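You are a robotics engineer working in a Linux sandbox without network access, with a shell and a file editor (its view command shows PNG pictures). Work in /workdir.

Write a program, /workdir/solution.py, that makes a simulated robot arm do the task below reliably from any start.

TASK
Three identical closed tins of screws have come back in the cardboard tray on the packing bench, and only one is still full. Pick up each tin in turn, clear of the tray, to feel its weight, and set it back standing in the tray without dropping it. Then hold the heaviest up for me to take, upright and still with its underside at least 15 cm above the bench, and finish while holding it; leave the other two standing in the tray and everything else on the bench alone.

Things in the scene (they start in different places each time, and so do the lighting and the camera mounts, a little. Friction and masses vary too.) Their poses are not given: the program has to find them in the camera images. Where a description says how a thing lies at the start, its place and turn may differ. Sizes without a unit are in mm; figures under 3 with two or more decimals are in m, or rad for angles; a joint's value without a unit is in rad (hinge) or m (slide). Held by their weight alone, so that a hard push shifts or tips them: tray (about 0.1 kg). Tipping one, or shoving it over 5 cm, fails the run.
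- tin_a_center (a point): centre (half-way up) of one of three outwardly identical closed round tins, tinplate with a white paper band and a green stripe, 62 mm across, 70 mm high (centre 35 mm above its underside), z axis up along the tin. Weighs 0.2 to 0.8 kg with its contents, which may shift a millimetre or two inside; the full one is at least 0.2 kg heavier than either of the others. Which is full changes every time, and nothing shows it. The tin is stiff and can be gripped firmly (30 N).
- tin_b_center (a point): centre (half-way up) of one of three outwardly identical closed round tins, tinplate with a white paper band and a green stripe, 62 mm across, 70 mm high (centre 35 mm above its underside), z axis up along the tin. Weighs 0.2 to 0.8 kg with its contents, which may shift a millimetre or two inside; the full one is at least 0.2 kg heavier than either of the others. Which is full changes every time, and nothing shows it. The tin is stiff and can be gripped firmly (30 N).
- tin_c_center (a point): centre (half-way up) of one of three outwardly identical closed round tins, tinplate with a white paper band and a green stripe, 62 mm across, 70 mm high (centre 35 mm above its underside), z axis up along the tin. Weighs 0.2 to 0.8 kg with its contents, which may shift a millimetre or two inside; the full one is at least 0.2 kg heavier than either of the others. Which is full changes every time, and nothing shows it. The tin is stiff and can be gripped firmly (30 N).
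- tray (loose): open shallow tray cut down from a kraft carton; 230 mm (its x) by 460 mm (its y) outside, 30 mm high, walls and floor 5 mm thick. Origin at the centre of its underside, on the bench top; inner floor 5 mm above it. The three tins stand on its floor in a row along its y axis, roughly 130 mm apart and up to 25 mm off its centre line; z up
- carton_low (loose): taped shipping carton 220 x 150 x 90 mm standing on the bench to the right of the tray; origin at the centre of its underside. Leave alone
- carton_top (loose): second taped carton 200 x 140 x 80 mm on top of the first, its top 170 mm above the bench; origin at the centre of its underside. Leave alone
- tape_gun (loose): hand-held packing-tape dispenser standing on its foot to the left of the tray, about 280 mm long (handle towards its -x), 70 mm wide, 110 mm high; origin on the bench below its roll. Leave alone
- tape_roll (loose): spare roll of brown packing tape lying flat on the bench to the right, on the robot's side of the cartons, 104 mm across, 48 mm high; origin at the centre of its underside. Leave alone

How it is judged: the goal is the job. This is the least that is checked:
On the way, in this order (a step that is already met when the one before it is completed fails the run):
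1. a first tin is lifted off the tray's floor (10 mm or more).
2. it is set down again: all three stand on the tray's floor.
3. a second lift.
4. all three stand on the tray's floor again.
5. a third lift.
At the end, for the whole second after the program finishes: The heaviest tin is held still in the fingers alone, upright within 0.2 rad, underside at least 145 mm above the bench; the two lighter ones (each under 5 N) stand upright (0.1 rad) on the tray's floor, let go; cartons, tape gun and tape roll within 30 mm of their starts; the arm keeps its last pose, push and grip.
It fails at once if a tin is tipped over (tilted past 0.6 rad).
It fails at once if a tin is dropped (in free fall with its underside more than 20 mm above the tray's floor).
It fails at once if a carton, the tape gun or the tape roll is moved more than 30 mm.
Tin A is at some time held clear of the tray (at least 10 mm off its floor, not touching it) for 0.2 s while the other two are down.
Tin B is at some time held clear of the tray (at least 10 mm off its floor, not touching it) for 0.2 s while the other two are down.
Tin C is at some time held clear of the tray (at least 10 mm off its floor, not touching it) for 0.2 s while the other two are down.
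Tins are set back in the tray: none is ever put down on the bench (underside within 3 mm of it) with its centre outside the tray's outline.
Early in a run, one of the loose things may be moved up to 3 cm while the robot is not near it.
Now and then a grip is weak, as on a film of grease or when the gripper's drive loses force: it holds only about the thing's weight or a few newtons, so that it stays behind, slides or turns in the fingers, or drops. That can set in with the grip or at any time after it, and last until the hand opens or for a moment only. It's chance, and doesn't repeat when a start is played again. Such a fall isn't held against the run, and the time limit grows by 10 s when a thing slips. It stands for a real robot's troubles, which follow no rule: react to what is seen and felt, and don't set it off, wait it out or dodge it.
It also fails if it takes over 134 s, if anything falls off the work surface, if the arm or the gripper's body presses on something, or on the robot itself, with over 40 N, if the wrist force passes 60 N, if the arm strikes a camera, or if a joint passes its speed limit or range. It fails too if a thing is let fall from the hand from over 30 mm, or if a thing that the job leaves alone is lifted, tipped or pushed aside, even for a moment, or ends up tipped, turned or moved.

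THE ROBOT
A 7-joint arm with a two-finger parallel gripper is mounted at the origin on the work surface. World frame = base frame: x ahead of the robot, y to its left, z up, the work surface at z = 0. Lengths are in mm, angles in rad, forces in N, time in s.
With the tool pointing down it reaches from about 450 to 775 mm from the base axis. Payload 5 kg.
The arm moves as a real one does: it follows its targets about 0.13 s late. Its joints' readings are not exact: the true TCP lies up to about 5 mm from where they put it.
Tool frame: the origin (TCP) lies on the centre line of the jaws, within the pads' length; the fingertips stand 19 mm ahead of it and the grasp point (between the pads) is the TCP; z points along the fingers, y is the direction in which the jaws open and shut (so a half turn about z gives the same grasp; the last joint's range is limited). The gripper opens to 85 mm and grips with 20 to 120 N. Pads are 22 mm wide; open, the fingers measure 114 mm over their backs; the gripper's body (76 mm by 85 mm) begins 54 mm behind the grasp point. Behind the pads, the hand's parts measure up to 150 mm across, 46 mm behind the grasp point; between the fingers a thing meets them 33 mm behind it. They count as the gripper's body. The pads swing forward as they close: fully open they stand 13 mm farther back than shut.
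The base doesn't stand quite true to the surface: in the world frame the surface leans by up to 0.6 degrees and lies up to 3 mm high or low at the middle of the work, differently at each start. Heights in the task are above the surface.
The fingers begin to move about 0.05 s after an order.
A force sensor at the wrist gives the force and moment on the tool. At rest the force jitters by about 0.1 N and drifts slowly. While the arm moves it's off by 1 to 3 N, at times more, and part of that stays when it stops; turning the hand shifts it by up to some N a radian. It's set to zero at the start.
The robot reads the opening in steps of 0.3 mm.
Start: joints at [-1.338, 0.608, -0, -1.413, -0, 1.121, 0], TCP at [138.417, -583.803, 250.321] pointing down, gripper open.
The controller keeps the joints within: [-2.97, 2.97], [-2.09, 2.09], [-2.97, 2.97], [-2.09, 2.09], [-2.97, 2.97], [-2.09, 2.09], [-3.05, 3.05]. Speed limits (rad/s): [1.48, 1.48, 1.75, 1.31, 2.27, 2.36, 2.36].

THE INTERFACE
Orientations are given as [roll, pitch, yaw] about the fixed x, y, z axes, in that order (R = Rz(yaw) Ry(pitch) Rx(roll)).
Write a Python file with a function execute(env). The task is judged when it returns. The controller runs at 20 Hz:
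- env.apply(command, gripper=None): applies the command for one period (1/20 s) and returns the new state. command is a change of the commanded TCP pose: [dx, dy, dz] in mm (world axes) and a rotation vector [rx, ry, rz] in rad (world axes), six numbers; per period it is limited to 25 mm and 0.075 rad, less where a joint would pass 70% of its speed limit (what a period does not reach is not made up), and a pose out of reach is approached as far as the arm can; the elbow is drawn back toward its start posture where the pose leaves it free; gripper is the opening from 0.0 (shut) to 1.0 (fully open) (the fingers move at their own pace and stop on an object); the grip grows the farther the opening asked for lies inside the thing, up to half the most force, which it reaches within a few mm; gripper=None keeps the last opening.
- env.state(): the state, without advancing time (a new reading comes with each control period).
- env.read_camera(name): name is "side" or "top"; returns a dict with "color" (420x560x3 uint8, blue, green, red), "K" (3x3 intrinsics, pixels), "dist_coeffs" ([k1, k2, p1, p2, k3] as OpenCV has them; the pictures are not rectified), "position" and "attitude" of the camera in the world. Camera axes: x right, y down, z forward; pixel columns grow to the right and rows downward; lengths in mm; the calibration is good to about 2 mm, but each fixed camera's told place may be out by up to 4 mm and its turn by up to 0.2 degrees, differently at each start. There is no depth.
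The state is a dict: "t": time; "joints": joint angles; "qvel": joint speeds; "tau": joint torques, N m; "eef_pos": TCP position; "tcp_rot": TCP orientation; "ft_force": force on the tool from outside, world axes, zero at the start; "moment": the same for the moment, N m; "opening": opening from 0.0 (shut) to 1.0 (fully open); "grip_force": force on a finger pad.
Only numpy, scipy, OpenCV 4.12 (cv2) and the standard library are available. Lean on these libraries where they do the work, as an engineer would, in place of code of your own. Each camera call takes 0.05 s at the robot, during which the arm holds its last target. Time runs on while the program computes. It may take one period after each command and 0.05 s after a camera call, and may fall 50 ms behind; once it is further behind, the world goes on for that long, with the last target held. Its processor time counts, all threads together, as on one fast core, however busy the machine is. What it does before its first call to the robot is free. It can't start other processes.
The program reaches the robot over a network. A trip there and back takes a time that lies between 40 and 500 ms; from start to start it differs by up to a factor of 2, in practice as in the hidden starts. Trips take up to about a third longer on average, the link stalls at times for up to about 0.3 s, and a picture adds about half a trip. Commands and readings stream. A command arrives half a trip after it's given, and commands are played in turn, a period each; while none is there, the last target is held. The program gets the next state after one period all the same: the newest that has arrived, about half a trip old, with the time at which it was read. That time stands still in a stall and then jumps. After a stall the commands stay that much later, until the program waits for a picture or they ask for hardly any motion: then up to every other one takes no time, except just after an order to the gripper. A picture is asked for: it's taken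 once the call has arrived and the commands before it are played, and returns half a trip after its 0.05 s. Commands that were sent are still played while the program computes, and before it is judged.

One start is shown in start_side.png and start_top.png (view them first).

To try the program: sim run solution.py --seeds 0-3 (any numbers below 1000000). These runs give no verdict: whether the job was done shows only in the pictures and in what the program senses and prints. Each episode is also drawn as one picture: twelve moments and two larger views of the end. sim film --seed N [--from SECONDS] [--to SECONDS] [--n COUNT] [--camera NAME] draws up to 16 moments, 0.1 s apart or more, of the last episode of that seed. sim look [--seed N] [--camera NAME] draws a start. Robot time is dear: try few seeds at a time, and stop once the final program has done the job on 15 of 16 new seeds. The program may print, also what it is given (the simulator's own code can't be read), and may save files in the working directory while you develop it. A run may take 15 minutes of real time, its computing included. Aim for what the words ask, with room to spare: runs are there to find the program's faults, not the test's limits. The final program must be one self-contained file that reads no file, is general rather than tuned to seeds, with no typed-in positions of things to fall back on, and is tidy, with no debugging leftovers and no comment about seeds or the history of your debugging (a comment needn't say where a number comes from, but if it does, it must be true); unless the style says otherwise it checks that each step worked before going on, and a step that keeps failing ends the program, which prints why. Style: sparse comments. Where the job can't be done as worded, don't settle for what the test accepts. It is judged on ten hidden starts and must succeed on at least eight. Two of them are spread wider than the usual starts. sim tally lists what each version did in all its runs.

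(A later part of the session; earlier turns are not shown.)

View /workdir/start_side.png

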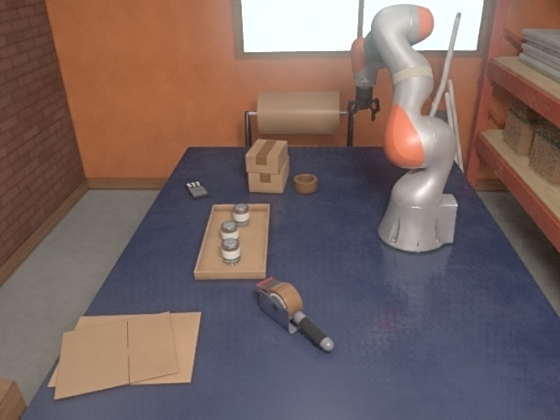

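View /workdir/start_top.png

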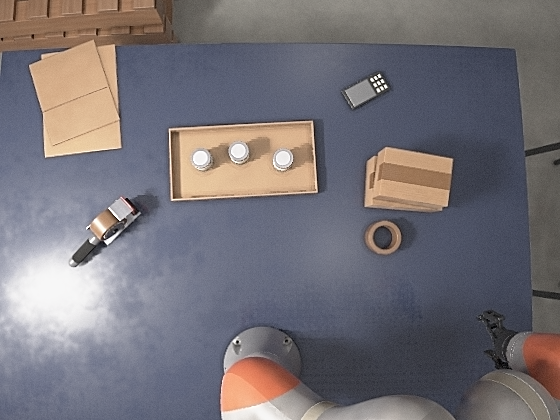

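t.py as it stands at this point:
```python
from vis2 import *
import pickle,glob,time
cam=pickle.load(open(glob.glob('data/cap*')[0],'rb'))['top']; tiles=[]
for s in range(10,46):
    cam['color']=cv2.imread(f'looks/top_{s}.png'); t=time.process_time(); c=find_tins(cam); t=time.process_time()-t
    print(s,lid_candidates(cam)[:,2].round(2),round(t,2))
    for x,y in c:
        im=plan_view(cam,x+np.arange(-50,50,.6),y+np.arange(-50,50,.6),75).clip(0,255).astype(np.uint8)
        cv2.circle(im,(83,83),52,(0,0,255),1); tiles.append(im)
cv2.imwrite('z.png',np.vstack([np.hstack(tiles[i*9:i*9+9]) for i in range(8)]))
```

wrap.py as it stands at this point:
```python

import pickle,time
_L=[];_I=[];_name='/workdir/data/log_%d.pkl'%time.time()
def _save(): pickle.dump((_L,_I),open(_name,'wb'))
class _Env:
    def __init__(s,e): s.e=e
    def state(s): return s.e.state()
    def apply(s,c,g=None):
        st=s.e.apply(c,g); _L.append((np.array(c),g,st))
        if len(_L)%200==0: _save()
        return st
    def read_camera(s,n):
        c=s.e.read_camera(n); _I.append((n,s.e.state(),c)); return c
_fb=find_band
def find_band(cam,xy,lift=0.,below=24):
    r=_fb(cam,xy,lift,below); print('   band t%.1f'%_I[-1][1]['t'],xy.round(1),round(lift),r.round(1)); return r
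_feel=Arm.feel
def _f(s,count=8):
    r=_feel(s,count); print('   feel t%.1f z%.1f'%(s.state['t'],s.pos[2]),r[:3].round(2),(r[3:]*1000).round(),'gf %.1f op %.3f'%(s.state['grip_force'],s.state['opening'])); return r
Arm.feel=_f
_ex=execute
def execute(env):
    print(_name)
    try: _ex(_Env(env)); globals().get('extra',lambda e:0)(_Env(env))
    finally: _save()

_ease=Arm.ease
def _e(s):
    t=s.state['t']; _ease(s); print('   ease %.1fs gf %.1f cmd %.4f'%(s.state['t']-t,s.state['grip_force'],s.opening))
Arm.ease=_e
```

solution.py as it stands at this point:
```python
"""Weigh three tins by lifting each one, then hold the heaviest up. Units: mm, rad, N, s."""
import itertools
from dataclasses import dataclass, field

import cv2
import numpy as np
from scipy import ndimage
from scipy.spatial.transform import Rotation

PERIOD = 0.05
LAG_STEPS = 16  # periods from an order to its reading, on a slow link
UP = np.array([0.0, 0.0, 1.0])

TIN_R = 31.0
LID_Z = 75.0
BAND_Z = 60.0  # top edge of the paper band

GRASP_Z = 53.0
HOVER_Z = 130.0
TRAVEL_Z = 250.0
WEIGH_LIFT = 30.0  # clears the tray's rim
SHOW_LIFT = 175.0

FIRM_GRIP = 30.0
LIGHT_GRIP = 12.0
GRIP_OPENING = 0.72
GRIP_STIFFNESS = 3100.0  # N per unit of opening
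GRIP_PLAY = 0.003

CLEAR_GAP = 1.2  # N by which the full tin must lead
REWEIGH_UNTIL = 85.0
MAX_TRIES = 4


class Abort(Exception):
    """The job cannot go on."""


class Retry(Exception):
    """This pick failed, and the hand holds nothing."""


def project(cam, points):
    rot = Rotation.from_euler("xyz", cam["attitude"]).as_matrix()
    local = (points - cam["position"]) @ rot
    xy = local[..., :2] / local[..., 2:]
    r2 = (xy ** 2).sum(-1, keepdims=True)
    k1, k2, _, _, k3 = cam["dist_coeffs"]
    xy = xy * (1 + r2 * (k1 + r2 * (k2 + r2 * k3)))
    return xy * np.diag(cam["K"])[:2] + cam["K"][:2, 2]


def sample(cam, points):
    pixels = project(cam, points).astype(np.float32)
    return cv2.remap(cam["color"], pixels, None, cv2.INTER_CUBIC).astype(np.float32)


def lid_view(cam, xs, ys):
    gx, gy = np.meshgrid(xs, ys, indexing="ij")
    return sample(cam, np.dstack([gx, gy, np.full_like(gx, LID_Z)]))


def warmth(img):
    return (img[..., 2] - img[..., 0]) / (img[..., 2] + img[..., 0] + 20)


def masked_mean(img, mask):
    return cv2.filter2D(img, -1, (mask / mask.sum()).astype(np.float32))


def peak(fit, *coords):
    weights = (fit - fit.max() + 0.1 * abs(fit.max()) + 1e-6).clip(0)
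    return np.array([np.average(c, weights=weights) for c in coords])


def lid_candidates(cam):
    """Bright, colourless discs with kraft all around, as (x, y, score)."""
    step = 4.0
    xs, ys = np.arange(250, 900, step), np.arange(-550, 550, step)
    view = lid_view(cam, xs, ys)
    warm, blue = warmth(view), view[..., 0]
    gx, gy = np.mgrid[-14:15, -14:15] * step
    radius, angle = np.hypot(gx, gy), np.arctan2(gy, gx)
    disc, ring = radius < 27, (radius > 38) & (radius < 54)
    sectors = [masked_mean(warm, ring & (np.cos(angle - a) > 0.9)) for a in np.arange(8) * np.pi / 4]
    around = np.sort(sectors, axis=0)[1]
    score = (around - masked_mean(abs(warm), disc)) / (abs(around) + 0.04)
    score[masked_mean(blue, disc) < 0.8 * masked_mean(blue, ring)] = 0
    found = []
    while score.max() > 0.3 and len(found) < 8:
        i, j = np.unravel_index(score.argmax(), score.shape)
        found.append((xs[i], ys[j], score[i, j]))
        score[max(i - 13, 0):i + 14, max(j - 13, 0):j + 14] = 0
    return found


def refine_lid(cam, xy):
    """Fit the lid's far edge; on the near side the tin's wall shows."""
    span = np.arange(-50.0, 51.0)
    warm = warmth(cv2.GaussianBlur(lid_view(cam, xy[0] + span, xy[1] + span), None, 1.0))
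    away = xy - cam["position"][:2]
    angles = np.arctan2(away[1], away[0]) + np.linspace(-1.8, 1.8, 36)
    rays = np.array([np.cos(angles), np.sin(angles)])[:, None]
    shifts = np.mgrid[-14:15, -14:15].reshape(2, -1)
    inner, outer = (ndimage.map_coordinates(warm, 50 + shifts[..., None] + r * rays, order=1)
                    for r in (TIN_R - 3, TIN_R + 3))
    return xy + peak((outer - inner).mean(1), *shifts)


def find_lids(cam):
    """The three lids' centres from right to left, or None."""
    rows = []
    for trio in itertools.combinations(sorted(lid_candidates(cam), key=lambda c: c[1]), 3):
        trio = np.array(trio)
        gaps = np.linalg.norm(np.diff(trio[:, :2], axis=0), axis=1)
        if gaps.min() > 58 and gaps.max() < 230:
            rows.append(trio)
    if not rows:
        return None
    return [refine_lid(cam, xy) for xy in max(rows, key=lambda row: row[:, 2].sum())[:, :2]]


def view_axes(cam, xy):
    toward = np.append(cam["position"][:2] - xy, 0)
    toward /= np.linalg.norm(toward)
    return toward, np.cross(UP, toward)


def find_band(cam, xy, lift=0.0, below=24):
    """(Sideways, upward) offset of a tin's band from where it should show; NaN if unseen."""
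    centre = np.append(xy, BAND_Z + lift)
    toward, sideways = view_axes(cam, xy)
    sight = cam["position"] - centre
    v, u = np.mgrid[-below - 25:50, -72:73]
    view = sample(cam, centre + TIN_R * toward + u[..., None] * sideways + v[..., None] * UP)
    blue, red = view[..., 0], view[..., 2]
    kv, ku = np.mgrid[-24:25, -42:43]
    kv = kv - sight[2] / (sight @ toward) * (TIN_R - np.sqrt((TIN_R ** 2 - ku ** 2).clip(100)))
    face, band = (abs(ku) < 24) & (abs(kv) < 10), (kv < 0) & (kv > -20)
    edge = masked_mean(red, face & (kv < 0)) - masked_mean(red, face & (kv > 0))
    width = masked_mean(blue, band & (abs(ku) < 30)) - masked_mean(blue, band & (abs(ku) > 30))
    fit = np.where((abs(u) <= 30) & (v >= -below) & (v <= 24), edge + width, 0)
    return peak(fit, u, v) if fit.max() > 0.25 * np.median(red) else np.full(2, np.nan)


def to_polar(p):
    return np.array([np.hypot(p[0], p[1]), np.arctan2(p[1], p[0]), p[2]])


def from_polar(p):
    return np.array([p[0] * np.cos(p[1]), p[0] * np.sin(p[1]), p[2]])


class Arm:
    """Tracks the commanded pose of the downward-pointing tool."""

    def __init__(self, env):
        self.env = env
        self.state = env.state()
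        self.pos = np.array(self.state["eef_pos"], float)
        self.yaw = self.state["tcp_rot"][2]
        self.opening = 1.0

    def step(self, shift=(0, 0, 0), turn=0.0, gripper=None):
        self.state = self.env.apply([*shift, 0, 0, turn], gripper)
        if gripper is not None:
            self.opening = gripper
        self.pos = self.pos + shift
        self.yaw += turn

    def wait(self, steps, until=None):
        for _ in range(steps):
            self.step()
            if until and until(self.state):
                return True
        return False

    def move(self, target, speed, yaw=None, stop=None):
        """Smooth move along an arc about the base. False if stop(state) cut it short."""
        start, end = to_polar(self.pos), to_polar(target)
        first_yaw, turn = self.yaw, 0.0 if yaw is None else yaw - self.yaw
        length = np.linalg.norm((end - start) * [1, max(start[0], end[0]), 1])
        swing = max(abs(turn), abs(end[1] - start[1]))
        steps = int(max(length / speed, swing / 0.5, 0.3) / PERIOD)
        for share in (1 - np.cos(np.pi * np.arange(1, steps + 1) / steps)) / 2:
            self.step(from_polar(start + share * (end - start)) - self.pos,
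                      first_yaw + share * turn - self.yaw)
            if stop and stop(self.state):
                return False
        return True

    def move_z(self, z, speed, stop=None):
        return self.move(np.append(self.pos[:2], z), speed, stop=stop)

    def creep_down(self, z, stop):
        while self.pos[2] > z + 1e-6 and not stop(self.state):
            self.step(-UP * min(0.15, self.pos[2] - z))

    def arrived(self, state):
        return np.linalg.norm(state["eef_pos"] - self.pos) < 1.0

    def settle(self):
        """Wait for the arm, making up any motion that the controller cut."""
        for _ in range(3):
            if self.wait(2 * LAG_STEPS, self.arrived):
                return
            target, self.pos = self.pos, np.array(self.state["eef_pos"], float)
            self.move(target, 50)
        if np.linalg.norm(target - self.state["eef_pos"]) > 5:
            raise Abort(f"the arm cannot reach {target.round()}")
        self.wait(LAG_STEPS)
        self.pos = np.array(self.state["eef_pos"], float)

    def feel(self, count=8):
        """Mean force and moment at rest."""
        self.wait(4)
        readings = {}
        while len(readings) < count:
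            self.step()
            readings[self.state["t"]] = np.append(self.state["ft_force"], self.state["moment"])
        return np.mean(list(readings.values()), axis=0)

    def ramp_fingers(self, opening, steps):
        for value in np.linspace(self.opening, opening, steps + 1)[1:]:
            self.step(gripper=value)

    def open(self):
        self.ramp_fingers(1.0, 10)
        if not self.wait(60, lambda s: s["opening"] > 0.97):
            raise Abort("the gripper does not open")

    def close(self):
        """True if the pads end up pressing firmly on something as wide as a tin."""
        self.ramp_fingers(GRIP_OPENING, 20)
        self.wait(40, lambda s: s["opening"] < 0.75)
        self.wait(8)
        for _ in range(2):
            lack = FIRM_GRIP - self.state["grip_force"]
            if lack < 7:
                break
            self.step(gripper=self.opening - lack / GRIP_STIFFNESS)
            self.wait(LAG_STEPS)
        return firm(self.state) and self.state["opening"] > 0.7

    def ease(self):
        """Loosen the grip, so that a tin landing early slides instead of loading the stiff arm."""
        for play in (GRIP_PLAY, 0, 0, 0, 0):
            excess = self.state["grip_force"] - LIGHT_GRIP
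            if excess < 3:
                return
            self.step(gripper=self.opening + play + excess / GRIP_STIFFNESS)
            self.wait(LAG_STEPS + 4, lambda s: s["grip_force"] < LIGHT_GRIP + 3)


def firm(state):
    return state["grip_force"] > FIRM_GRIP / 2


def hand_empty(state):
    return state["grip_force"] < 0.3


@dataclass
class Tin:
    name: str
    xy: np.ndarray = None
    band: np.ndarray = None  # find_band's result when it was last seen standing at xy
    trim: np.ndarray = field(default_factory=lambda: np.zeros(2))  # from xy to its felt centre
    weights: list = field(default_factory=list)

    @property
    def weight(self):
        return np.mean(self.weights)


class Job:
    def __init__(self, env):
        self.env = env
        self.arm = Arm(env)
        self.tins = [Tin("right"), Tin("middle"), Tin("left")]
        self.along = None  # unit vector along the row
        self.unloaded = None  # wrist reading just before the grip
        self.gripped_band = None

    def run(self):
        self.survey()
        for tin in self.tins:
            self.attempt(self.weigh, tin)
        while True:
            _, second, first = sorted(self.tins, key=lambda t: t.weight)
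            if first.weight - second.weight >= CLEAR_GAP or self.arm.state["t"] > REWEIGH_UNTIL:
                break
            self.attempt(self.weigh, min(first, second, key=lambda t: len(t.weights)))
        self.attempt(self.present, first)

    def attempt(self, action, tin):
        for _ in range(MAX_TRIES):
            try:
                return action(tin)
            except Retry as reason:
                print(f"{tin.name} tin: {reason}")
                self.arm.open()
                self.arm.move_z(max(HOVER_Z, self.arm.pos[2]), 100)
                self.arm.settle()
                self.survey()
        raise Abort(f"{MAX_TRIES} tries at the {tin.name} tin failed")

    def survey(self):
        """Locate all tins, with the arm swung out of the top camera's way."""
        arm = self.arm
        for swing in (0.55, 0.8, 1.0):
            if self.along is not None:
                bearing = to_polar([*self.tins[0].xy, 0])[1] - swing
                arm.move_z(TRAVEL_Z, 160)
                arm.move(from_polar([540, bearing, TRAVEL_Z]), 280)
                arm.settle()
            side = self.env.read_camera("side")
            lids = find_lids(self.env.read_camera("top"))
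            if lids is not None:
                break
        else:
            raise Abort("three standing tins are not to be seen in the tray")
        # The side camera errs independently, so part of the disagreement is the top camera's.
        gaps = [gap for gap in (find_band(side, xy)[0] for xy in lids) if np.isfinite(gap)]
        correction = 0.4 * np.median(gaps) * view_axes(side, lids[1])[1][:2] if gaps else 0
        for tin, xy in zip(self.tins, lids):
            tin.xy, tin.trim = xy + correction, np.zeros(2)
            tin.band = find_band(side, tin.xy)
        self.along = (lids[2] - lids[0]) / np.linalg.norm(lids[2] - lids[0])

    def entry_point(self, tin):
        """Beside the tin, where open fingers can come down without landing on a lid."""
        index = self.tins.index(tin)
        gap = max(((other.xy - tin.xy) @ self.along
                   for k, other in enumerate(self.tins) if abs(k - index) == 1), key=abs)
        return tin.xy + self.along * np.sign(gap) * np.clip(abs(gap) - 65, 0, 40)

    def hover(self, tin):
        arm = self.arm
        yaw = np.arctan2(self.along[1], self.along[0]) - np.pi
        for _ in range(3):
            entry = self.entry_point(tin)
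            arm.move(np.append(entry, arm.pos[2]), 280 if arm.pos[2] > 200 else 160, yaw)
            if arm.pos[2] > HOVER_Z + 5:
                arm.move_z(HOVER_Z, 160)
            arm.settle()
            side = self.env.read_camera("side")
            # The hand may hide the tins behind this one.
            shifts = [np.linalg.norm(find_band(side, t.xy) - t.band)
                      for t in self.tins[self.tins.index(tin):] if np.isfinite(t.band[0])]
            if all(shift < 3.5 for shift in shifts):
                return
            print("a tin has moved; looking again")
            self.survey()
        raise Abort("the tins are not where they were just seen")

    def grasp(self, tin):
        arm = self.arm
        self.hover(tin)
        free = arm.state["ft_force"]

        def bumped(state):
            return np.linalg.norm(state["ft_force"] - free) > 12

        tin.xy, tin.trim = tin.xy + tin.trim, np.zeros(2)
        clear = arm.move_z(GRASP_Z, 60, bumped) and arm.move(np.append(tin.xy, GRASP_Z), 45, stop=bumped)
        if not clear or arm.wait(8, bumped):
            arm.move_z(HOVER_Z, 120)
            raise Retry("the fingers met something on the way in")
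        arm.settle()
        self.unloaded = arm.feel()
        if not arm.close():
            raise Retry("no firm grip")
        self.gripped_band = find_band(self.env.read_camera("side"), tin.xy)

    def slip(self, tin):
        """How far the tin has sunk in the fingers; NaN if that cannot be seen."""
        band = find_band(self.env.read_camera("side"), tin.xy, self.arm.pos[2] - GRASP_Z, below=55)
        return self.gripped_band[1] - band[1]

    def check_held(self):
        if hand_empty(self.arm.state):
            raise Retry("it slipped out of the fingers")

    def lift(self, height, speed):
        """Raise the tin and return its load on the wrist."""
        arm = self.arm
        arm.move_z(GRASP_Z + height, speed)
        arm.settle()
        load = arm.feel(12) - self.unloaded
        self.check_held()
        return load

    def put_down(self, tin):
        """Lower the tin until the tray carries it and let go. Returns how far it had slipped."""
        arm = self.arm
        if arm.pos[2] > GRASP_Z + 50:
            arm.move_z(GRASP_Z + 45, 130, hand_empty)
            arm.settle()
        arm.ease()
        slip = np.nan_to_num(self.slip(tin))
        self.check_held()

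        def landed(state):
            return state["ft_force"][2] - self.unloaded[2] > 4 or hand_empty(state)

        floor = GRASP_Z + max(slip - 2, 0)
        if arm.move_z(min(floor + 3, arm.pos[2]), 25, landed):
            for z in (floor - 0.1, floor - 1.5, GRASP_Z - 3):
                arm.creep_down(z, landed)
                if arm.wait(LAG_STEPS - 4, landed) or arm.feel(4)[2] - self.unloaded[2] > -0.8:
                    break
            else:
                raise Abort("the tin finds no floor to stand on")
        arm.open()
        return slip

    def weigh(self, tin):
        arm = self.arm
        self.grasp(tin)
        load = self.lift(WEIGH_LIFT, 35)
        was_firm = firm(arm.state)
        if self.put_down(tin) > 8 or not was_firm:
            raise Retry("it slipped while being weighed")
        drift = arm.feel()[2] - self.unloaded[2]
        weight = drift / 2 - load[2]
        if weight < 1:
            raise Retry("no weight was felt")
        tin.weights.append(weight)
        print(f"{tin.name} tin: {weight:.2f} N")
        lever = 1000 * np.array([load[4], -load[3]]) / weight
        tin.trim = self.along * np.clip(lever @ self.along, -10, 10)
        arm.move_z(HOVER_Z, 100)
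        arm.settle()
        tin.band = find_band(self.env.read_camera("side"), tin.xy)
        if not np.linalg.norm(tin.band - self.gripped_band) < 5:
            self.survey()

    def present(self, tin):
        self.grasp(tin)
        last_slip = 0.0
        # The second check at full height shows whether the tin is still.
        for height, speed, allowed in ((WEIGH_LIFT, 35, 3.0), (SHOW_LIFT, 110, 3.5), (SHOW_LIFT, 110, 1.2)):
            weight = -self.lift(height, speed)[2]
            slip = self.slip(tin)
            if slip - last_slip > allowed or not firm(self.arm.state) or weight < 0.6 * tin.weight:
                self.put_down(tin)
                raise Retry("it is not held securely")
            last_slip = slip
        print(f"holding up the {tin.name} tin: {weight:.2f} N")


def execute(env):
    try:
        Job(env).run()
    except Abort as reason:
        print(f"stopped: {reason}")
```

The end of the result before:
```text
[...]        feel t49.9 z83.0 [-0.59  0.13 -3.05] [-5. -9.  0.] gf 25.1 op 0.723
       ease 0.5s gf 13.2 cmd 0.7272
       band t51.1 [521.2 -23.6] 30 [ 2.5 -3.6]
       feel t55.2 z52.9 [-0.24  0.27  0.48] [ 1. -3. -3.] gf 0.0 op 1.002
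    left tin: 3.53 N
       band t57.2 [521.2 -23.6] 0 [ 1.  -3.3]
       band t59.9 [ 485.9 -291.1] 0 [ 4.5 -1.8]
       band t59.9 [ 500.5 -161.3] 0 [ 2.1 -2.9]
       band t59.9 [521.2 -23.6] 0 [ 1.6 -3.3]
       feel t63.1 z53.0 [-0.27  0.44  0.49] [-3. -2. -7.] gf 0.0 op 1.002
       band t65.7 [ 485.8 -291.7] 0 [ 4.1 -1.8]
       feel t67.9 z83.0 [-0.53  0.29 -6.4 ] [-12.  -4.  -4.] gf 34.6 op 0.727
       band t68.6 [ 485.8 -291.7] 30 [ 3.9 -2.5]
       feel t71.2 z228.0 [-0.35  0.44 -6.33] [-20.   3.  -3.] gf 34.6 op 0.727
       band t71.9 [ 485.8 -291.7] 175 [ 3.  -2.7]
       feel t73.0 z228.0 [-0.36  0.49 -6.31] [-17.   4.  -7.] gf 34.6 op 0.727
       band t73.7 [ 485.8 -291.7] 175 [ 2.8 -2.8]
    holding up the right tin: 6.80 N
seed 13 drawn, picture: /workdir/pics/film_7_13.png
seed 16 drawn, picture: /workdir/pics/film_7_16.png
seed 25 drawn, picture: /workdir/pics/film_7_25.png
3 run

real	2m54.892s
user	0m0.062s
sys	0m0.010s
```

```bash
cd /workdir; for s in $(seq 100 219); do p=$(sim look --seed $s --camera top | awk '{print $2}'); mv $p looks/top_$s.png; done
cat > t.py <<'E'
from solution import *
import pickle,glob
cam=pickle.load(open(glob.glob('data/cap*')[0],'rb'))['top']; ref=cam['color'].copy()
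g=lambda im:cv2.cvtColor(im,cv2.COLOR_BGR2GRAY)
x0,x1,y0,y1=228,312,310,345
R=[]
for f in sorted(glob.glob('looks/top*')):
    im=cv2.imread(f); m=cv2.matchTemplate(im[y0-30:y1+30,x0-30:x1+30],ref[y0:y1,x0:x1],cv2.TM_CCOEFF_NORMED); _,q,_,(dx,dy)=cv2.minMaxLoc(m)
    cam['color']=cv2.warpAffine(im,np.float32([[1,0,30-dx],[0,1,30-dy]]),(560,420))
    c=lid_candidates(cam); l=find_lids(cam)
    if l is None or len(c)!=3 or min(k[2] for k in c)<.55: print(f,np.round(c,2))
    if l is not None:
        l=np.array(l); r=np.hypot(*l.T); R.append((r.min().round(),r.max().round(),np.linalg.norm(np.diff(l,axis=0),axis=1).min().round(),l[0,1].round(),l[2,1].round(),round(q,2),f))
for k in range(5):
    R.sort(key=lambda r:r[k]); print(k,[(int(r[k]),r[-1][10:-4]) for r in R[:8]],[(int(r[k]),r[-1][10:-4]) for r in R[-4:]])
print([r for r in R if r[-1][10:-4] in('16','13','25','10')])
E
python3 t.py
```

View /workdir/pics/film_7_25.png

```text
looks/top_105.png [[5.70e+02 2.60e+01 7.40e-01]
 [5.78e+02 1.58e+02 7.30e-01]
 [5.50e+02 2.82e+02 7.30e-01]
 [5.78e+02 5.46e+02 3.10e-01]]
looks/top_116.png [[ 5.62e+02  1.38e+02  7.20e-01]
 [ 5.54e+02  2.78e+02  7.20e-01]
 [ 6.06e+02  1.40e+01  7.20e-01]
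 [ 3.82e+02 -4.26e+02  4.30e-01]]
looks/top_122.png [[ 6.50e+02 -7.40e+01  7.10e-01]
 [ 6.54e+02  4.60e+01  7.10e-01]
 [ 6.26e+02 -2.10e+02  7.00e-01]
 [ 2.82e+02 -3.50e+02  3.60e-01]]
looks/top_125.png [[ 6.10e+02  4.60e+01  7.60e-01]
 [ 5.78e+02 -6.60e+01  7.60e-01]
 [ 6.30e+02  1.90e+02  7.40e-01]
 [ 4.50e+02 -5.22e+02  5.20e-01]]
looks/top_127.png [[ 6.10e+02  1.46e+02  7.70e-01]
 [ 6.14e+02  6.00e+00  7.50e-01]
 [ 6.46e+02 -1.10e+02  7.20e-01]
 [ 5.54e+02 -5.50e+02  3.40e-01]]
looks/top_15.png [[5.30e+02 1.00e+01 7.30e-01]
 [5.54e+02 1.54e+02 7.30e-01]
 [5.86e+02 2.78e+02 7.10e-01]
 [5.22e+02 5.46e+02 4.10e-01]]
looks/top_157.png [[ 4.98e+02 -5.80e+01  7.20e-01]
 [ 5.34e+02  1.98e+02  7.10e-01]
 [ 5.38e+02  6.20e+01  7.00e-01]
 [ 2.82e+02 -4.58e+02  5.30e-01]]
looks/top_160.png [[ 5.10e+02 -1.70e+02  7.00e-01]
 [ 4.94e+02 -4.60e+01  6.80e-01]
 [ 4.78e+02  7.80e+01  6.70e-01]
 [ 3.78e+02 -4.22e+02  4.10e-01]
 [ 6.50e+02  4.70e+02  3.40e-01]]
looks/top_168.png [[ 5.38e+02 -2.34e+02  7.70e-01]
 [ 4.94e+02 -1.10e+02  7.60e-01]
 [ 4.74e+02  1.00e+01  7.40e-01]
 [ 2.94e+02 -3.90e+02  4.20e-01]]
looks/top_171.png [[ 5.78e+02  2.26e+02  7.30e-01]
 [ 5.82e+02  1.02e+02  7.10e-01]
 [ 5.62e+02 -3.00e+01  6.90e-01]
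 [ 3.98e+02 -3.78e+02  3.10e-01]]
looks/top_179.png [[ 4.86e+02  1.70e+02  7.70e-01]
 [ 4.74e+02  2.20e+01  7.60e-01]
 [ 5.22e+02  2.86e+02  7.60e-01]
 [ 4.90e+02 -5.50e+02  4.00e-01]
 [ 4.18e+02 -5.06e+02  3.80e-01]]
looks/top_182.png [[ 4.50e+02  4.60e+01  7.50e-01]
 [ 4.38e+02 -9.00e+01  7.50e-01]
 [ 4.70e+02  1.74e+02  7.40e-01]
 [ 2.54e+02 -3.10e+02  3.20e-01]]
looks/top_183.png [[ 6.10e+02 -7.00e+01  7.30e-01]
 [ 6.74e+02  1.82e+02  7.30e-01]
 [ 6.18e+02  5.40e+01  7.10e-01]
 [ 4.34e+02 -4.86e+02  5.70e-01]]
looks/top_186.png [[ 4.54e+02  8.20e+01  7.50e-01]
 [ 4.78e+02 -4.20e+01  7.40e-01]
 [ 5.02e+02 -1.70e+02  7.40e-01]
 [ 3.98e+02 -4.66e+02  3.40e-01]]
looks/top_197.png [[ 458.    -10.      0.71]
 [ 442.    106.      0.69]
 [ 438.    242.      0.67]
 [ 410.   -518.      0.55]]
looks/top_205.png [[ 5.50e+02  1.18e+02  7.50e-01]
 [ 5.70e+02  2.46e+02  7.50e-01]
 [ 5.30e+02 -2.60e+01  7.40e-01]
 [ 5.22e+02 -5.50e+02  3.00e-01]]
looks/top_207.png [[ 5.42e+02 -7.40e+01  7.50e-01]
 [ 5.54e+02 -2.10e+02  7.50e-01]
 [ 5.30e+02  4.60e+01  6.80e-01]
 [ 3.74e+02 -4.66e+02  5.40e-01]]
looks/top_219.png [[ 5.86e+02  1.10e+02  7.40e-01]
 [ 6.34e+02 -2.60e+01  6.90e-01]
 [ 6.42e+02 -1.46e+02  6.90e-01]
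 [ 3.46e+02 -4.18e+02  3.40e-01]]
looks/top_32.png [[ 5.30e+02  1.54e+02  7.50e-01]
 [ 5.14e+02  3.40e+01  7.50e-01]
 [ 5.30e+02  2.94e+02  7.30e-01]
 [ 2.86e+02 -3.22e+02  4.10e-01]]
looks/top_38.png [[ 5.02e+02 -2.38e+02  7.10e-01]
 [ 4.74e+02  2.60e+01  7.10e-01]
 [ 4.70e+02 -1.06e+02  7.00e-01]
 [ 2.50e+02 -3.06e+02  3.10e-01]]
0 [(371, '22'), (420, '176'), (423, '172'), (424, '111'), (424, '33'), (427, '124'), (429, '145'), (431, '16')] [(645, '110'), (654, '194'), (656, '122'), (676, '14')]
1 [(443, '22'), (463, '101'), (466, '124'), (473, '111'), (477, '176'), (481, '167'), (482, '166'), (485, '172')] [(689, '39'), (696, '183'), (703, '139'), (705, '14')]
2 [(108, '34'), (113, '164'), (114, '213'), (115, '107'), (115, '24'), (115, '28'), (115, '206'), (115, '153')] [(137, '117'), (138, '29'), (138, '112'), (141, '135')]
3 [(-296, '130'), (-266, '25'), (-264, '195'), (-263, '113'), (-256, '162'), (-248, '190'), (-246, '149'), (-240, '38')] [(76, '204'), (89, '12'), (99, '118'), (102, '13')]
4 [(-37, '130'), (-21, '113'), (-2, '25'), (6, '195'), (9, '168'), (13, '190'), (14, '162'), (14, '142')] [(336, '174'), (352, '12'), (352, '13'), (361, '118')]
[(np.float64(515.0), np.float64(558.0), np.float64(129.0), np.float64(-266.0), np.float64(-2.0), 0.73, 'looks/top_25.png'), (np.float64(596.0), np.float64(617.0), np.float64(124.0), np.float64(-231.0), np.float64(35.0), 0.89, 'looks/top_10.png'), (np.float64(431.0), np.float64(510.0), np.float64(130.0), np.float64(0.0), np.float64(277.0), 0.75, 'looks/top_16.png'), (np.float64(528.0), np.float64(649.0), np.float64(127.0), np.float64(102.0), np.float64(352.0), 0.7, 'looks/top_13.png')]
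```

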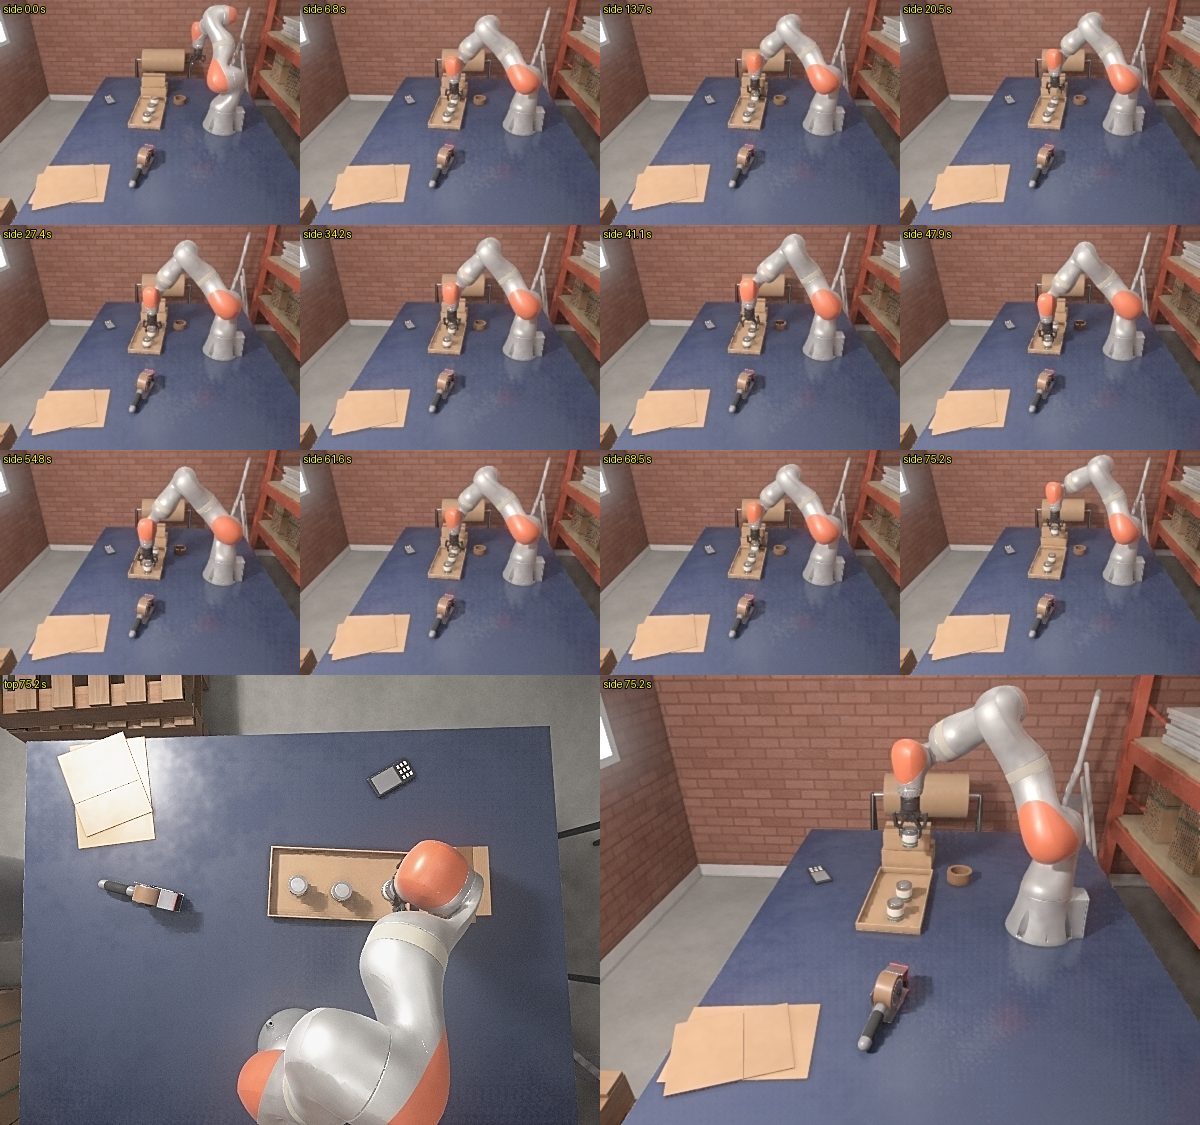

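```bash
cd /workdir; sed -i 's/score.max() > 0.3 and/score.max() > 0.4 and/; s/gaps.max() < 230/gaps.max() < 195/' solution.py
sed -i "s#_name='/workdir/data/log_%d.pkl'%time.time()#import os; _name='/workdir/data/log_%d_%s.pkl'%(time.time(),os.urandom(2).hex())#" wrap.py
cat > inj.py <<'E'
_st={'n':0,'k':0,'g':1.0,'fired':set()}
_cl=Arm.close
def _c(s):
    r=_cl(s); _st['n']+=1; return r
Arm.close=_c
_step=Arm.step
def _s(s,shift=(0,0,0),turn=0.,gripper=None):
    n=_st['n']; z=s.pos[2]; dz=shift[2]
    def fire(key,cond,k):
        if cond and key not in _st['fired']: _st['fired'].add(key); _st['k']=k; print('   INJECT',key,s.state['t'])
    fire('lowering',n==1 and s.opening<.75 and dz<0 and z<82,3)
    fire('behind',n==2 and dz>0 and s.opening<.75,40)
    fire('high',n==5 and z>200 and s.opening<.75,3)
    if gripper is not None: s.opening=gripper
    g=s.opening
    if _st['k']>0: _st['k']-=1; g=max(g,.7385 if n!=2 else .741)
    s.state=s.env.apply([*shift,0,0,turn],g); s.pos=s.pos+shift; s.yaw+=turn
Arm.step=_s
E
cat solution.py wrap.py inj.py > dev.py; sim run dev.py --seeds 22
```

```text
seed 22: ran (130.37 s, 0.78 s of it while the program computed)
  peaks (forces smoothed over 0.04 s; joint_speed as a share of its limit): {'wrist_N': 53.92, 'joint_speed': 0.47}
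  printed:
    /workdir/data/log_1799218391_600a.pkl
       band t0.9 [ 461.2 -106.8] 0 [ 1.5 -3.5]
       band t0.9 [430.1  13. ] 0 [ 1.  -3.4]
       band t0.9 [440.2 139.4] 0 [ 0.3 -4.6]
       band t0.9 [ 460.8 -106.8] 0 [ 1.1 -3.5]
       band t0.9 [429.7  13. ] 0 [ 0.6 -3.4]
       band t0.9 [439.7 139.4] 0 [-0.1 -4.6]
       band t5.7 [ 460.8 -106.8] 0 [ 1.  -3.4]
       band t5.7 [429.7  13. ] 0 [ 0.5 -3.4]
       band t5.7 [439.7 139.4] 0 [-0.7 -4.8]
       feel t8.8 z53.0 [-0.19  0.07  0.09] [ 2. -1. -4.] gf 0.0 op 1.002
       band t11.1 [ 460.8 -106.8] 0 [ 5.7 -3. ]
       feel t13.2 z83.0 [-0.29 -0.51 -6.98] [-28.   3. -19.] gf 32.4 op 0.727
       ease 1.5s gf 12.5 cmd 0.7313
       band t15.3 [ 460.8 -106.8] 30 [ 5.5 -4.4]
       INJECT lowering 15.4167
       feel t17.3 z66.5 [-0.27  0.18  0.11] [ 5.  1. -0.] gf 0.0 op 1.002
    right tin: 7.07 N
       band t19.0 [ 460.8 -106.8] 0 [ 7.3 -3.7]
       band t21.1 [429.7  13. ] 0 [ 0.5 -3.3]
       band t21.1 [439.7 139.4] 0 [-0.4 -4.6]
       feel t24.2 z53.0 [-0.11  0.01  0.2 ] [ 1. -9. -0.] gf 0.0 op 1.002
       band t27.3 [429.7  13. ] 0 [ 5.5 -2.2]
       INJECT behind 26.7833
       feel t29.4 z83.0 [-0.28 -0.23 -0.02] [  1.   2. -15.] gf 0.0 op 0.741
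    middle tin: it slipped out of the fingers
       band t35.2 [ 454.5 -106.4] 0 [ 1.  -3.4]
       band t35.2 [423.8  11.8] 0 [ 0.6 -3.5]
       band t35.2 [440.6 138.9] 0 [ 0.3 -5. ]
       band t35.2 [ 454.2 -106.5] 0 [ 0.8 -3.4]
       band t35.2 [423.5  11.8] 0 [ 0.3 -3.5]
       band t35.2 [440.4 138.9] 0 [ 0. -5.]
       band t39.0 [423.5  11.8] 0 [ 0.2 -3.5]
       band t39.0 [440.4 138.9] 0 [ 0.2 -5. ]
       feel t42.1 z53.0 [-0.11  0.    0.18] [ 9. -5.  1.] gf 0.0 op 1.002
       band t45.2 [423.5  11.8] 0 [ 5.2 -3.2]
       feel t47.3 z83.0 [-0.31 -0.13 -3.38] [-11.   6.  -8.] gf 29.7 op 0.720
       ease 0.4s gf 8.7 cmd 0.7243
       band t48.3 [423.5  11.8] 30 [ 4.7 -3.9]
       feel t52.3 z52.9 [-0.32  0.09 -0.02] [ 6.  4. -7.] gf 0.0 op 1.002
    middle tin: 3.46 N
       band t54.2 [423.5  11.8] 0 [ 6.5 -3.8]
       band t55.8 [440.4 138.9] 0 [ 0.3 -5. ]
       feel t59.0 z53.0 [-0.18 -0.23  0.16] [-4. -7. -6.] gf 0.0 op 1.002
       band t61.2 [440.4 138.9] 0 [ 3.4 -3.7]
       feel t63.3 z83.0 [-0.72 -0.   -3.83] [-11.  17. -15.] gf 26.8 op 0.727
       ease 0.5s gf 15.0 cmd 0.7278
       band t64.3 [440.4 138.9] 30 [ 4.4 -4.2]
       feel t68.3 z52.9 [ 0.18 -0.06  0.49] [ -2. -16.   0.] gf 0.0 op 1.002
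    left tin: 4.15 N
       band t70.2 [440.4 138.9] 0 [ 4.7 -4.6]
       band t72.6 [ 454.2 -106.5] 0 [ 1.  -3.4]
       band t72.6 [423.5  11.8] 0 [ 6.6 -3.7]
       band t72.6 [440.4 138.9] 0 [ 4.7 -4.7]
       feel t75.8 z53.0 [-0.26  0.2   0.29] [ 5. -3. -7.] gf 0.0 op 1.002
       band t78.0 [ 454.2 -106.5] 0 [ 5.3 -3.1]
       feel t80.1 z83.0 [-0.32 -0.24 -7.3 ] [-13.   6. -10.] gf 33.0 op 0.727
       band t80.7 [ 454.2 -106.5] 30 [ 5.6 -4.3]
       INJECT high 81.6583
       feel t83.3 z228.0 [-0.3  0.1  0.1] [ 5.  3. -4.] gf 0.0 op 0.720
    right tin: it slipped out of the fingers
       band t87.3 [ 502.6 -142.9] 0 [-1.4 23.6]
       band t87.3 [417.6  12.4] 0 [ 0.7 -3.4]
       band t87.3 [434.7 137.9] 0 [-0.8 -4.9]
       band t87.3 [ 502.9 -142.9] 0 [-1.1 23.6]
       band t87.3 [417.9  12.4] 0 [ 1.  -3.4]
       band t87.3 [435.  137.9] 0 [-0.5 -4.9]
       band t90.5 [ 502.9 -142.9] 0 [-4.3 23.6]
       band t90.5 [417.9  12.4] 0 [ 0.9 -3.5]
       band t90.5 [435.  137.9] 0 [-0.8 -5. ]
       feel t93.7 z53.0 [0.01 0.84 0.65] [142.  -9.  31.] gf 0.3 op 1.002
       band t97.6 [ 502.9 -142.9] 0 [-8.9 23.9]
       feel t99.7 z83.0 [-0.58 -0.3  -6.99] [  0.  11. -20.] gf 49.2 op 0.772
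       band t100.3 [ 502.9 -142.9] 30 [-4.4 20.4]
       ease 5.2s gf 0.0 cmd 0.7830
       band t105.5 [ 502.9 -142.9] 30 [7.7 1.3]
    right tin: it slipped out of the fingers
       band t110.8 [ 494.5 -151.2] 0 [ 0.8 23.6]
       band t110.8 [417.7  12.3] 0 [ 0.9 -3.5]
       band t110.8 [434.8 138. ] 0 [-0.6 -4.8]
       band t110.8 [ 494.1 -151.2] 0 [ 0.5 23.6]
       band t110.8 [417.3  12.3] 0 [ 0.6 -3.5]
       band t110.8 [434.5 138. ] 0 [-1.  -4.8]
       band t114.1 [ 494.1 -151.2] 0 [-1.6 23.6]
       band t114.1 [417.3  12.3] 0 [ 0.4 -3.6]
       band t114.1 [434.5 138. ] 0 [-1.2 -5. ]
       feel t117.3 z53.0 [-0.31  0.17  0.64] [ -4. -14.  -1.] gf 0.0 op 1.002
       band t121.3 [ 494.1 -151.2] 0 [ 2.2 23.8]
       feel t123.4 z83.0 [-0.44 -0.67 -6.87] [-56. -11. -25.] gf 20.0 op 0.713
       band t124.0 [ 494.1 -151.2] 30 [ 2.5 23. ]
       feel t126.6 z228.0 [-0.18 -0.29 -6.86] [-48. -20.  -9.] gf 20.0 op 0.713
       band t127.1 [ 494.1 -151.2] 175 [ 1.1 19.5]
       feel t128.2 z228.0 [-0.2  -0.26 -6.94] [-54. -18. -11.] gf 20.0 op 0.713
       band t128.8 [ 494.1 -151.2] 175 [ 1.1 19.6]
    holding up the right tin: 7.58 N
seed 22 drawn, picture: /workdir/pics/film_8_22.png
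1 run
```

```bash
cd /workdir; cat > v.py <<'E'
from solution import *
import pickle,glob
np.set_printoptions(precision=2,suppress=True)
L,I=pickle.load(open(sorted(glob.glob('data/log*'))[-1],'rb'))
for c,g,s in L:
    if 15.3<s['t']<17 or np.linalg.norm(s['ft_force'])>25: print('%.2f'%s['t'],g and round(g,4),'%.3f %.1f'%(s['opening'],s['grip_force']),s['ft_force'],s['eef_pos'][2].round(1))
T=[]
for n,s,c in I:
    if s['t']>84:
        p=project(c,np.array([480,-100,70 if s['t']<125 else 170.])).astype(int)
        im=cv2.resize(c['color'][p[1]-35:p[1]+35,p[0]-35:p[0]+35],None,fx=4,fy=4,interpolation=cv2.INTER_CUBIC); cv2.putText(im,'%.1f'%s['t'],(5,20),0,.7,(0,255,255),2); T.append(im)
cv2.imwrite('z.png',np.vstack([np.hstack(T[:6]),np.hstack(T[6:12])]))
E
python3 v.py
```

View /workdir/z.png

```text
15.32 0.7313 0.730 12.4 [-0.32 -0.41 -7.1 ] 82.8
15.38 0.7313 0.730 12.4 [-0.15 -0.51 -6.92] 82.8
15.42 0.7313 0.730 12.4 [-0.41 -0.44 -6.99] 82.8
15.47 0.7385 0.730 12.4 [-0.25 -0.53 -7.08] 82.8
15.52 0.7385 0.730 12.4 [-0.36 -0.41 -7.01] 82.9
15.57 0.7385 0.730 12.4 [-0.3  -0.58 -7.  ] 82.8
15.62 0.7313 0.730 12.4 [-0.64 -0.32 -7.07] 82.8
15.66 0.7313 0.730 12.4 [-0.43 -0.38 -7.02] 82.8
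15.72 0.7313 0.730 12.4 [-0.34 -0.45 -6.91] 82.7
15.78 0.7313 0.730 12.4 [-0.1  -0.37 -6.86] 82.5
15.82 0.7313 0.730 12.4 [-0.   -0.48 -6.75] 82.2
15.88 0.7313 0.737 0.0 [-0.38 -0.12  0.66] 81.6
15.92 0.7581 0.737 0.0 [-0.06 -0.34  0.3 ] 80.9
15.97 0.785 0.737 2.1 [ 0.12 -0.15 -0.59] 79.9
16.01 0.8119 0.734 4.6 [ 0.14  0.13 -9.58] 78.7
16.06 0.8388 0.730 3.8 [-0.41  0.41 -7.48] 77.1
16.09 0.8656 0.730 3.9 [-0.77 -0.67 -4.61] 76.0
16.17 0.8925 0.730 5.4 [-4.54 -0.49 11.83] 73.5
16.23 0.9194 0.730 6.2 [-4.26 -0.95 13.31] 71.3
16.27 0.9463 0.730 6.8 [-4.7  -1.06 14.42] 69.5
16.32 0.9731 0.758 0.0 [-0.11 -0.26 -0.38] 68.0
16.38 1.0 0.782 0.0 [ 0.35  0.01 -0.02] 67.2
16.42 1.0 0.810 0.0 [-0.01  0.47 -0.3 ] 66.8
16.48 1.0 0.845 0.0 [-0.28  0.16  0.23] 66.6
16.53 1.0 0.873 0.0 [-0.36  0.15  0.24] 66.6
16.57 1.0 0.890 0.0 [-0.3   0.33  0.01] 66.5
16.62 1.0 0.918 0.0 [-0.35  0.25  0.36] 66.5
16.66 1.0 0.942 0.0 [-0.11  0.19  0.08] 66.5
16.73 1.0 0.970 0.0 [-0.33  0.15  0.17] 66.5
16.77 1.0 0.998 0.0 [-0.35  0.18  0.19] 66.5
16.82 1.0 1.002 0.0 [-0.3   0.27  0.25] 66.5
16.87 1.0 1.002 0.0 [-0.47  0.15 -0.02] 66.5
16.91 1.0 1.002 0.0 [-0.4   0.24  0.24] 66.5
16.96 1.0 1.002 0.0 [-0.3   0.01  0.16] 66.5
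94.33 0.818 0.936 16.9 [ 0.53  4.08 25.39] 53.6
94.38 0.804 0.922 26.1 [-0.97  4.6  34.63] 53.8
94.42 0.79 0.911 37.1 [-2.69  5.22 44.79] 54.0
94.47 0.776 0.901 49.0 [-4.37  6.36 54.92] 54.2
94.53 0.762 0.901 49.1 [-4.28  6.29 53.87] 54.3
94.58 0.748 0.901 49.1 [-4.41  6.17 53.69] 54.3
94.62 0.734 0.901 49.1 [-4.24  6.18 53.66] 54.3
94.67 0.72 0.901 49.1 [-4.19  6.13 53.59] 54.3
94.72 0.72 0.901 49.1 [-4.29  6.27 53.71] 54.3
94.78 0.72 0.901 49.1 [-4.24  6.26 53.63] 54.3
94.82 0.72 0.901 49.1 [-4.3   6.15 53.46] 54.3
94.87 0.72 0.901 49.1 [-4.19  6.3  53.56] 54.3
94.92 0.72 0.901 49.1 [-4.29  6.09 53.45] 54.3
94.97 0.72 0.901 49.1 [-4.18  6.17 53.54] 54.3
95.03 0.72 0.901 49.1 [-4.22  6.3  53.45] 54.3
95.07 0.72 0.901 49.1 [-4.13  6.5  53.46] 54.3
95.12 0.72 0.901 49.1 [-4.11  6.44 53.64] 54.3
95.17 0.72 0.901 49.1 [-4.23  6.31 53.36] 54.3
95.22 0.72 0.901 49.1 [-4.27  6.27 53.72] 54.3
95.27 0.72 0.901 49.1 [-4.23  6.34 53.33] 54.3
95.33 0.72 0.901 49.1 [-4.3   6.28 53.56] 54.3
95.38 0.72 0.901 49.1 [-4.19  6.09 53.45] 54.3
95.42 0.72 0.901 49.1 [-4.16  6.35 53.38] 54.3
95.46 0.72 0.901 49.1 [-4.32  6.2  53.46] 54.3
95.51 0.72 0.901 49.1 [-4.29  6.2  53.39] 54.3
95.58 0.72 0.901 49.1 [-4.26  6.24 53.64] 54.3
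95.63 0.72 0.901 49.1 [-4.16  6.2  53.44] 54.3
95.68 0.72 0.901 49.1 [-4.21  6.28 53.47] 54.3
95.72 0.72 0.901 49.1 [-4.08  6.17 53.43] 54.3
95.78 0.72 0.901 49.1 [-4.16  6.35 53.5 ] 54.3
95.81 0.72 0.901 49.1 [-4.28  6.46 53.29] 54.3
95.87 0.72 0.901 49.1 [-4.23  6.31 53.59] 54.3
95.92 0.72 0.901 49.1 [-4.24  6.34 53.47] 54.3
95.97 0.72 0.901 49.1 [-4.09  6.41 53.58] 54.3
96.03 0.72 0.901 49.1 [-4.13  6.1  53.58] 54.3
96.08 0.72 0.901 49.1 [-4.2   6.33 53.48] 54.3
96.12 0.72 0.901 49.1 [-4.18  6.44 53.47] 54.3
96.17 0.72 0.901 49.1 [-4.41  6.38 53.46] 54.3
96.22 0.72 0.901 49.1 [-4.14  6.31 53.63] 54.3
96.28 0.72 0.901 49.1 [-4.33  6.42 53.34] 54.3
96.30 0.72 0.901 49.1 [-4.46  6.24 53.53] 54.3
96.37 0.72 0.901 49.1 [-4.14  6.26 53.41] 54.3
96.40 0.72 0.901 49.1 [-4.17  6.3  53.45] 54.3
96.47 0.72 0.901 49.1 [-4.2   6.48 53.4 ] 54.3
96.52 0.72 0.901 49.1 [-4.1   6.17 53.41] 54.3
96.58 0.72 0.901 49.1 [-4.26  6.21 53.49] 54.3
96.62 0.72 0.901 49.1 [-4.4   6.16 53.68] 54.3
96.65 0.72 0.901 49.1 [-4.17  6.28 53.52] 54.3
96.72 0.72 0.901 49.1 [-4.32  6.16 53.59] 54.3
96.78 0.72 0.901 49.1 [-4.16  6.39 53.19] 54.3
96.82 0.72 0.901 49.1 [-4.05  6.4  53.62] 54.3
96.87 0.72 0.901 49.1 [-4.17  6.28 53.5 ] 54.3
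96.92 0.72 0.901 49.1 [-4.18  6.28 53.27] 54.3
96.93 0.72 0.901 49.1 [-4.4   6.23 53.37] 54.3
97.02 0.72 0.901 49.1 [-4.39  6.18 53.35] 54.3
97.08 0.72 0.901 49.1 [-4.16  6.2  53.44] 54.3
97.68 0.72 0.901 49.1 [-4.09  5.95 53.47] 54.3
97.73 0.72 0.901 49.1 [-4.19  6.24 53.37] 54.3
97.78 0.72 0.901 49.2 [-4.16  6.09 53.38] 54.3
97.83 0.72 0.901 49.2 [-4.22  6.13 53.4 ] 54.3
97.88 0.72 0.901 49.2 [-4.33  6.16 53.42] 54.3
97.93 0.72 0.901 49.2 [-4.21  6.05 53.47] 54.3
97.98 0.72 0.901 49.2 [-4.44  6.22 53.32] 54.3
98.02 0.72 0.901 49.1 [-4.15  6.03 52.83] 54.3
98.08 0.72 0.897 49.4 [-3.47  5.68 49.47] 54.4
98.13 0.72 0.897 49.9 [-1.5   4.94 40.99] 54.6
98.17 0.72 0.894 50.5 [ 0.99  3.41 27.32] 55.0
```

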